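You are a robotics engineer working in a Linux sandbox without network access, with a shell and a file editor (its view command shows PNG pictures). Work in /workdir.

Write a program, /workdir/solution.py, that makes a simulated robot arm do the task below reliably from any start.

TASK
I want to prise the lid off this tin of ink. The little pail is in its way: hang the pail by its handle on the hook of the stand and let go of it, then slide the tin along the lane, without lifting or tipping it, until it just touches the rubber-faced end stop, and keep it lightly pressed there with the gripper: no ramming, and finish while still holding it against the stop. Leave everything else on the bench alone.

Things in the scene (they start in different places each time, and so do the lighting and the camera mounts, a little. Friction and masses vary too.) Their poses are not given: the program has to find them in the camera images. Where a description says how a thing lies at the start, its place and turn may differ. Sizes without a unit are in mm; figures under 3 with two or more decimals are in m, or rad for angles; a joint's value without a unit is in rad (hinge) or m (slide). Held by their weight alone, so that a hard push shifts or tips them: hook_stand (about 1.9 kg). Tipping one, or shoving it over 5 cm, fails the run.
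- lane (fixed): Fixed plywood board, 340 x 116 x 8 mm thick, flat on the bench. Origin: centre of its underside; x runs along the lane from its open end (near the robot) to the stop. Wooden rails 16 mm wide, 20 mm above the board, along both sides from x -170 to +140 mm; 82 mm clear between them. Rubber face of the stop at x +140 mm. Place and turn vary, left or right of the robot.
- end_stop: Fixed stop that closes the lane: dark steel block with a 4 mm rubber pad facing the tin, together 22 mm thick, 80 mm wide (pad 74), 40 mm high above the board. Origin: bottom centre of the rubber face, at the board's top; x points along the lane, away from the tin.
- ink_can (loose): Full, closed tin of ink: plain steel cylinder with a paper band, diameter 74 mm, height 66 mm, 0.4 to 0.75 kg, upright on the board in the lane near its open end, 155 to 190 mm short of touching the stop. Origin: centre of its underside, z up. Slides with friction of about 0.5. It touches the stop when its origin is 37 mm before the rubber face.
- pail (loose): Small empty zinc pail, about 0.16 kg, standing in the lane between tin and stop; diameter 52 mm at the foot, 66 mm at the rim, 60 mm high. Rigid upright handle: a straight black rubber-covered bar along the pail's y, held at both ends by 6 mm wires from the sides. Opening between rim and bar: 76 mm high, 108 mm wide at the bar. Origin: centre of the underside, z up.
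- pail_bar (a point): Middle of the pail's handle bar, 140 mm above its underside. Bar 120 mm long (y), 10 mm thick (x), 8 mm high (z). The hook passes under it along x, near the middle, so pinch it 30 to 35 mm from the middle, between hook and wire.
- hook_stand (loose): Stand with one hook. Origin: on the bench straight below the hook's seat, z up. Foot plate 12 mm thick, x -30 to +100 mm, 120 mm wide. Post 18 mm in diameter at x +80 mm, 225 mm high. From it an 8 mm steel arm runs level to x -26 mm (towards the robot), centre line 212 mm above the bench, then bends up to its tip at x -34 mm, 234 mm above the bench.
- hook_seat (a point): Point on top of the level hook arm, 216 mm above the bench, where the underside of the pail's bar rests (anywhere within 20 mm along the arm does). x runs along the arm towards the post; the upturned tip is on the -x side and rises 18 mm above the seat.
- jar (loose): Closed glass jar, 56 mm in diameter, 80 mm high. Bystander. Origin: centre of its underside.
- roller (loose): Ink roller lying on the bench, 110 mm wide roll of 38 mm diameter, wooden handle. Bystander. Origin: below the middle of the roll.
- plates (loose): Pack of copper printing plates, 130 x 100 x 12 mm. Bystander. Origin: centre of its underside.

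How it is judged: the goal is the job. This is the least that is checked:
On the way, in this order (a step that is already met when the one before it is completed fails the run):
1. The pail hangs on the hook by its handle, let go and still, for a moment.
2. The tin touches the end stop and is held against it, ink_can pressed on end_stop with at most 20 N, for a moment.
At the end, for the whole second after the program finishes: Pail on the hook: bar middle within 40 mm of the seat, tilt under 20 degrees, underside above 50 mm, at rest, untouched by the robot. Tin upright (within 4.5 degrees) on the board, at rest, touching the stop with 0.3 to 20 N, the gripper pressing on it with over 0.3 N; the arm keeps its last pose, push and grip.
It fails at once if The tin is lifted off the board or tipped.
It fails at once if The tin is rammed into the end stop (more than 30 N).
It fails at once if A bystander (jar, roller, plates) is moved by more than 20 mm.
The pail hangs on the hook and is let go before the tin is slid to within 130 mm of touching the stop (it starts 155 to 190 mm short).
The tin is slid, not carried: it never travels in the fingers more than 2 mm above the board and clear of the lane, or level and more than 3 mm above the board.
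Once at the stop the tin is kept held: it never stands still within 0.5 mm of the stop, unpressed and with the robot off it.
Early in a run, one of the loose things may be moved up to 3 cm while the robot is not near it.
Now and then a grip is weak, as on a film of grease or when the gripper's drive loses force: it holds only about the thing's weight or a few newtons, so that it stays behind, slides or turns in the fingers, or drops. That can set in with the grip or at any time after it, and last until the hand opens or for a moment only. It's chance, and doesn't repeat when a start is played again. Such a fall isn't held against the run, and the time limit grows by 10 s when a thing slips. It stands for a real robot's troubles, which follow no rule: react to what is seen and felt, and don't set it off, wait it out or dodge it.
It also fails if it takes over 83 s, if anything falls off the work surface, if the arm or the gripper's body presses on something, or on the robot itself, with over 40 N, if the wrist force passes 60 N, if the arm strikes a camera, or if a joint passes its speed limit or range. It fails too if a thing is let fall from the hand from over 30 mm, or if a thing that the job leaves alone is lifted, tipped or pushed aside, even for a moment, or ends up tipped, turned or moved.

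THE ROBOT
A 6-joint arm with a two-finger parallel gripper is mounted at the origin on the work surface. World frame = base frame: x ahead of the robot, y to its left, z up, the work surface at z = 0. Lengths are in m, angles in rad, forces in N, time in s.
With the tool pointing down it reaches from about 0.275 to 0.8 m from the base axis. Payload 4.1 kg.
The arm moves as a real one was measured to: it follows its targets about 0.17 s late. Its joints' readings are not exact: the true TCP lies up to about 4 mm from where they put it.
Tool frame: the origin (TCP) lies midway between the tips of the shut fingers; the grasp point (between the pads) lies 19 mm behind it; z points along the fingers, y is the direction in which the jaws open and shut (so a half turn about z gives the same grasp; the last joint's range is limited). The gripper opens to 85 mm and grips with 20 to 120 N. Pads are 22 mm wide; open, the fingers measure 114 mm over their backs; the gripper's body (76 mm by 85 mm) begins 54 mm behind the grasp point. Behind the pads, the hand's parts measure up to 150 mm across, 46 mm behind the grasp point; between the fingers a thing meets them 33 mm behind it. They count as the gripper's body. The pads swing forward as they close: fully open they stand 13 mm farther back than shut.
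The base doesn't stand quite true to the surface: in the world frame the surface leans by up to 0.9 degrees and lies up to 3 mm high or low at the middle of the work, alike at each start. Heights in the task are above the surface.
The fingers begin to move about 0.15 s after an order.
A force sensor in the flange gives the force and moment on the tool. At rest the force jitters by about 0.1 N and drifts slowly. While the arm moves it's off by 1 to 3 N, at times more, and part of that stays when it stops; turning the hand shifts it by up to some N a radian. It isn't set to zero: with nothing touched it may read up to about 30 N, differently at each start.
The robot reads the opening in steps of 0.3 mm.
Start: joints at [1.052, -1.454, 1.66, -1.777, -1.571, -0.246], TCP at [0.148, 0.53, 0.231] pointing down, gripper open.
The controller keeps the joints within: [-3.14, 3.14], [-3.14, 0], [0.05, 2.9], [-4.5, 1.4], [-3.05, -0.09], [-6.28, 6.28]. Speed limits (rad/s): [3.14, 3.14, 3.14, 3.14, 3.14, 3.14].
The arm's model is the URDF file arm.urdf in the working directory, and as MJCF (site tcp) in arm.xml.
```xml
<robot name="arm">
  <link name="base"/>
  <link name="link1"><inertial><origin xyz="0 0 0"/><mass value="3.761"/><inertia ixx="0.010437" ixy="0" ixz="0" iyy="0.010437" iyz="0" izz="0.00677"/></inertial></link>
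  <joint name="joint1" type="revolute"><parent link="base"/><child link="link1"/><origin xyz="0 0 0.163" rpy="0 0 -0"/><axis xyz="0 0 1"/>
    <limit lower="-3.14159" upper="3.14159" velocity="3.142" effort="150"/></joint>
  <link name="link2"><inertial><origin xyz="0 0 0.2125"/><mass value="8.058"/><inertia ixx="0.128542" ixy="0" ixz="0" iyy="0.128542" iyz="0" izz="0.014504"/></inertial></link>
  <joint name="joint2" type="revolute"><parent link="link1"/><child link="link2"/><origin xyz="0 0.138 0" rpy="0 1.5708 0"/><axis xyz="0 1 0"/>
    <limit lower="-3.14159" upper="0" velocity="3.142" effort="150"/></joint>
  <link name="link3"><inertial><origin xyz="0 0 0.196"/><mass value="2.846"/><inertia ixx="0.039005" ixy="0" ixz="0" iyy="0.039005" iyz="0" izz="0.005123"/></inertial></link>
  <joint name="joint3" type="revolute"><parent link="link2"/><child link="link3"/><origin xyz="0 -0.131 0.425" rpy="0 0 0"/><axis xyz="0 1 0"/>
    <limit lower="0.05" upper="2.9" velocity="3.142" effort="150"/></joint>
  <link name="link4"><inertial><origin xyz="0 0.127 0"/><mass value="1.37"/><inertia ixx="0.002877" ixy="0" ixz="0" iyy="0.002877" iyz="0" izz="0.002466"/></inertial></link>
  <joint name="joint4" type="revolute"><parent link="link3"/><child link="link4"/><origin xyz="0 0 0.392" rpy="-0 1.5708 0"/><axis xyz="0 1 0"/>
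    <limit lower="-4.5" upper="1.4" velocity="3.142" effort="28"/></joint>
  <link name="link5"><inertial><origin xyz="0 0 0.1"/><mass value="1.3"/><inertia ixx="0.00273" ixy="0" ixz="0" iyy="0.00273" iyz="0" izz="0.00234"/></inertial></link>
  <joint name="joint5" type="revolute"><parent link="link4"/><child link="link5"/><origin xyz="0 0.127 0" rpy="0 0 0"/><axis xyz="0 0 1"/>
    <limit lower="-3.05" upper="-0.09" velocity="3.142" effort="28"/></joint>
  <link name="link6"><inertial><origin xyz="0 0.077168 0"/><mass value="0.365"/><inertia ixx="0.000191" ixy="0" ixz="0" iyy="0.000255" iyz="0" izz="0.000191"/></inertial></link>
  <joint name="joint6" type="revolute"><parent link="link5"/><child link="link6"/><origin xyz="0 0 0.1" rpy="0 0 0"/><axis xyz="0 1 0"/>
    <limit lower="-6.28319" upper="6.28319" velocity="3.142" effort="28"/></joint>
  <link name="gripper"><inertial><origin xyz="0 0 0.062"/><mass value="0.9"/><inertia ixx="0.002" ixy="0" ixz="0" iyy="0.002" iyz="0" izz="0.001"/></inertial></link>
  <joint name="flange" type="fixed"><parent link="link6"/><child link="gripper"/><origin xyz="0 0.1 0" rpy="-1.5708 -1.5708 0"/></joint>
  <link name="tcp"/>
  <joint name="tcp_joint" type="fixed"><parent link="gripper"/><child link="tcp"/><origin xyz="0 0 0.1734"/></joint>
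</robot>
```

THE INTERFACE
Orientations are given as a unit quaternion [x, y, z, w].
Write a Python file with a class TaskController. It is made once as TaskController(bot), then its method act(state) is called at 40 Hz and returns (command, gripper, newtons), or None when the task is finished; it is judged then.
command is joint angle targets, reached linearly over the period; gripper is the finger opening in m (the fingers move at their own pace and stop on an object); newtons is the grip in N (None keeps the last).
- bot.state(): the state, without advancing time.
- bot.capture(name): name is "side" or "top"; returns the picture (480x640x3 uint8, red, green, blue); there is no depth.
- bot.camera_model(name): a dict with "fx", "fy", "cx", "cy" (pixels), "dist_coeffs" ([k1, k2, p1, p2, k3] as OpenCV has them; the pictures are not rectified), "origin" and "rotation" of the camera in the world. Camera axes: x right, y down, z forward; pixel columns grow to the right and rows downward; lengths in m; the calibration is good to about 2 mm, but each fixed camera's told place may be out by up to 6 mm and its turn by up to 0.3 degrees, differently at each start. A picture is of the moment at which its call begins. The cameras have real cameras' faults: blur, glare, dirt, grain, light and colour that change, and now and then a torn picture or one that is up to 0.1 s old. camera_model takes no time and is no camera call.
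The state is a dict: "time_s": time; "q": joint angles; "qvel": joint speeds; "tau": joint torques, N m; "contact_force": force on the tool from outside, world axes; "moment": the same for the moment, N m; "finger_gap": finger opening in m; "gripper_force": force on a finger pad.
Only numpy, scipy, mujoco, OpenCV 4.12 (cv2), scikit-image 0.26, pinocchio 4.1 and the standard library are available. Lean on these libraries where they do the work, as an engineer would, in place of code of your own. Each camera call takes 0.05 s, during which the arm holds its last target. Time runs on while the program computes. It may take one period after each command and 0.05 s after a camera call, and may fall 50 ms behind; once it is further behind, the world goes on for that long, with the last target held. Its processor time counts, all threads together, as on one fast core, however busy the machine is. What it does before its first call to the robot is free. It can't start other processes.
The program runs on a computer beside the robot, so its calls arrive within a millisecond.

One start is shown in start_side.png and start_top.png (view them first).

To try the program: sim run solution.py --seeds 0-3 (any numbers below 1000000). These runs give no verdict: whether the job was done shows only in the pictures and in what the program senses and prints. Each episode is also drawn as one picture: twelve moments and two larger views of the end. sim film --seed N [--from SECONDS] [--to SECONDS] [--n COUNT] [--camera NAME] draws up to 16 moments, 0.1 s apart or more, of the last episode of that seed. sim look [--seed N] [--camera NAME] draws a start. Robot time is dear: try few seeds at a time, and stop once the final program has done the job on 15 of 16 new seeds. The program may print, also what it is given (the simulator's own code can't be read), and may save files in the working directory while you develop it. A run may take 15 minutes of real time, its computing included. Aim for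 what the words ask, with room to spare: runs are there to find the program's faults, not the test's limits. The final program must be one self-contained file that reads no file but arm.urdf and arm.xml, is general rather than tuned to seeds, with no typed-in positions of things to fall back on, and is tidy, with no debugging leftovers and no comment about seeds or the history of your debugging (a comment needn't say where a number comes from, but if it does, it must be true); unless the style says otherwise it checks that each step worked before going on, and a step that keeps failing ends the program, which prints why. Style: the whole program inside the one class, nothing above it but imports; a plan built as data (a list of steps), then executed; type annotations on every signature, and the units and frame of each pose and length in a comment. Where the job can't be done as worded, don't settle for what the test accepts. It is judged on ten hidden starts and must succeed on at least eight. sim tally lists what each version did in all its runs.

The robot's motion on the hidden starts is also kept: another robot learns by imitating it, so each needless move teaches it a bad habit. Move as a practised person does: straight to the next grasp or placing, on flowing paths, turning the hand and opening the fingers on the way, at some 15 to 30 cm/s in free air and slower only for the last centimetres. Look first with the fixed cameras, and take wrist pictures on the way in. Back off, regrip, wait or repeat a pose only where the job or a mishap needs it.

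View /workdir/start_side.png

View /workdir/start_top.png

```bash
cd /workdir; ls -la; cat arm.xml; sim --help; sim run --help; nproc
```

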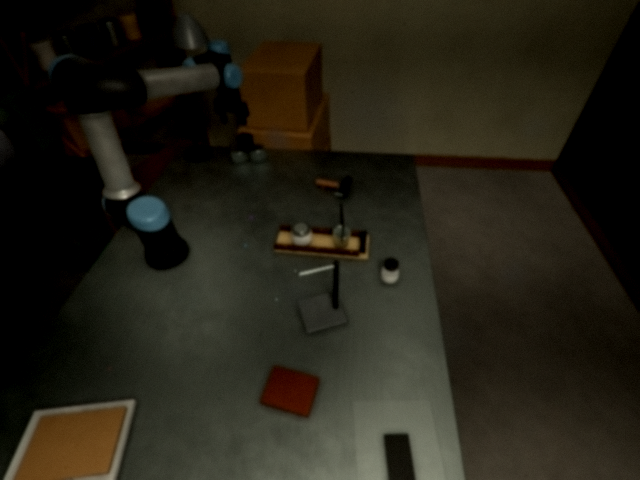

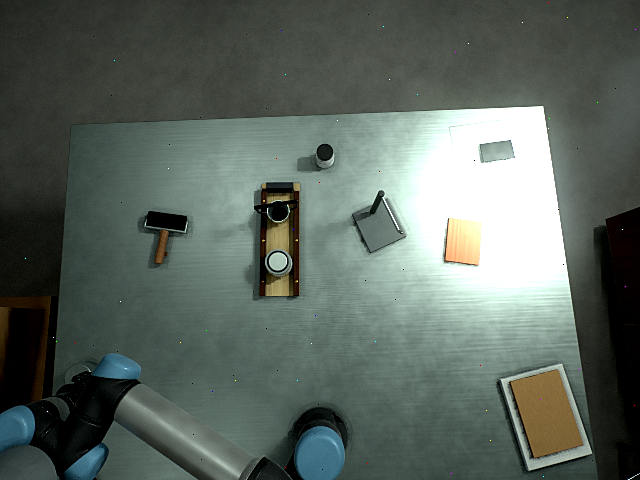

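```text
total 772
drwxr-xr-x  3 agent agent   4096 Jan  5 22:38 .
drwxr-xr-x 23 root  root    4096 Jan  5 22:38 ..
-rw-r--r--  1 agent agent   2853 Jan  1  1970 arm.urdf
-rw-r--r--  1 agent agent   1908 Jan  1  1970 arm.xml
drwxr-xr-x  2 agent agent   4096 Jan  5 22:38 pics
-rw-r--r--  1 agent agent 337060 Jan  1  1970 start_side.png
-rw-r--r--  1 agent agent 427064 Jan  1  1970 start_top.png
<mujoco model="arm">
  <compiler angle="radian" eulerseq="XYZ"/>
  <worldbody>
    <body name="link1" pos="0 0 0.163" euler="0 0 -0">
      <joint name="joint1" axis="0 0 1" range="-3.14159 3.14159" armature="2.92"/>
      <inertial pos="0 0 0" mass="3.761" fullinertia="0.010437 0.010437 0.00677 0 0 0"/>
      <body name="link2" pos="0 0.138 0" euler="0 1.5708 0">
        <joint name="joint2" axis="0 1 0" range="-3.14159 0" armature="2.92"/>
        <inertial pos="0 0 0.2125" mass="8.058" fullinertia="0.128542 0.128542 0.014504 0 0 0"/>
        <body name="link3" pos="0 -0.131 0.425" euler="0 0 0">
          <joint name="joint3" axis="0 1 0" range="0.05 2.9" armature="2.59"/>
          <inertial pos="0 0 0.196" mass="2.846" fullinertia="0.039005 0.039005 0.005123 0 0 0"/>
          <body name="link4" pos="0 0 0.392" euler="-0 1.5708 0">
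            <joint name="joint4" axis="0 1 0" range="-4.5 1.4" armature="0.302"/>
            <inertial pos="0 0.127 0" mass="1.37" fullinertia="0.002877 0.002877 0.002466 0 0 0"/>
            <body name="link5" pos="0 0.127 0" euler="0 0 0">
              <joint name="joint5" axis="0 0 1" range="-3.05 -0.09" armature="0.297"/>
              <inertial pos="0 0 0.1" mass="1.3" fullinertia="0.00273 0.00273 0.00234 0 0 0"/>
              <body name="link6" pos="0 0 0.1" euler="0 0 0">
                <joint name="joint6" axis="0 1 0" range="-6.28319 6.28319" armature="0.292"/>
                <inertial pos="0 0.077168 0" mass="0.365" fullinertia="0.000191 0.000255 0.000191 0 0 0"/>
                <body name="gripper" pos="0 0.1 0" euler="-1.5708 -1.5708 0">
                  <inertial pos="0 0 0.062" mass="0.9" diaginertia="0.002 0.002 0.001"/>
                  <site name="tcp" pos="0 0 0.1734"/>
                </body>
              </body>
            </body>
          </body>
        </body>
      </body>
    </body>
  </worldbody>
</mujoco>usage: sim [-h] {run,look,film,tally} ...

positional arguments:
  {run,look,film,tally}

options:
  -h, --help            show this help message and exit
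usage: sim run [-h] [--seeds SEEDS] [--film] program

positional arguments:
  program

options:
  -h, --help     show this help message and exit
  --seeds SEEDS
  --film
4
```

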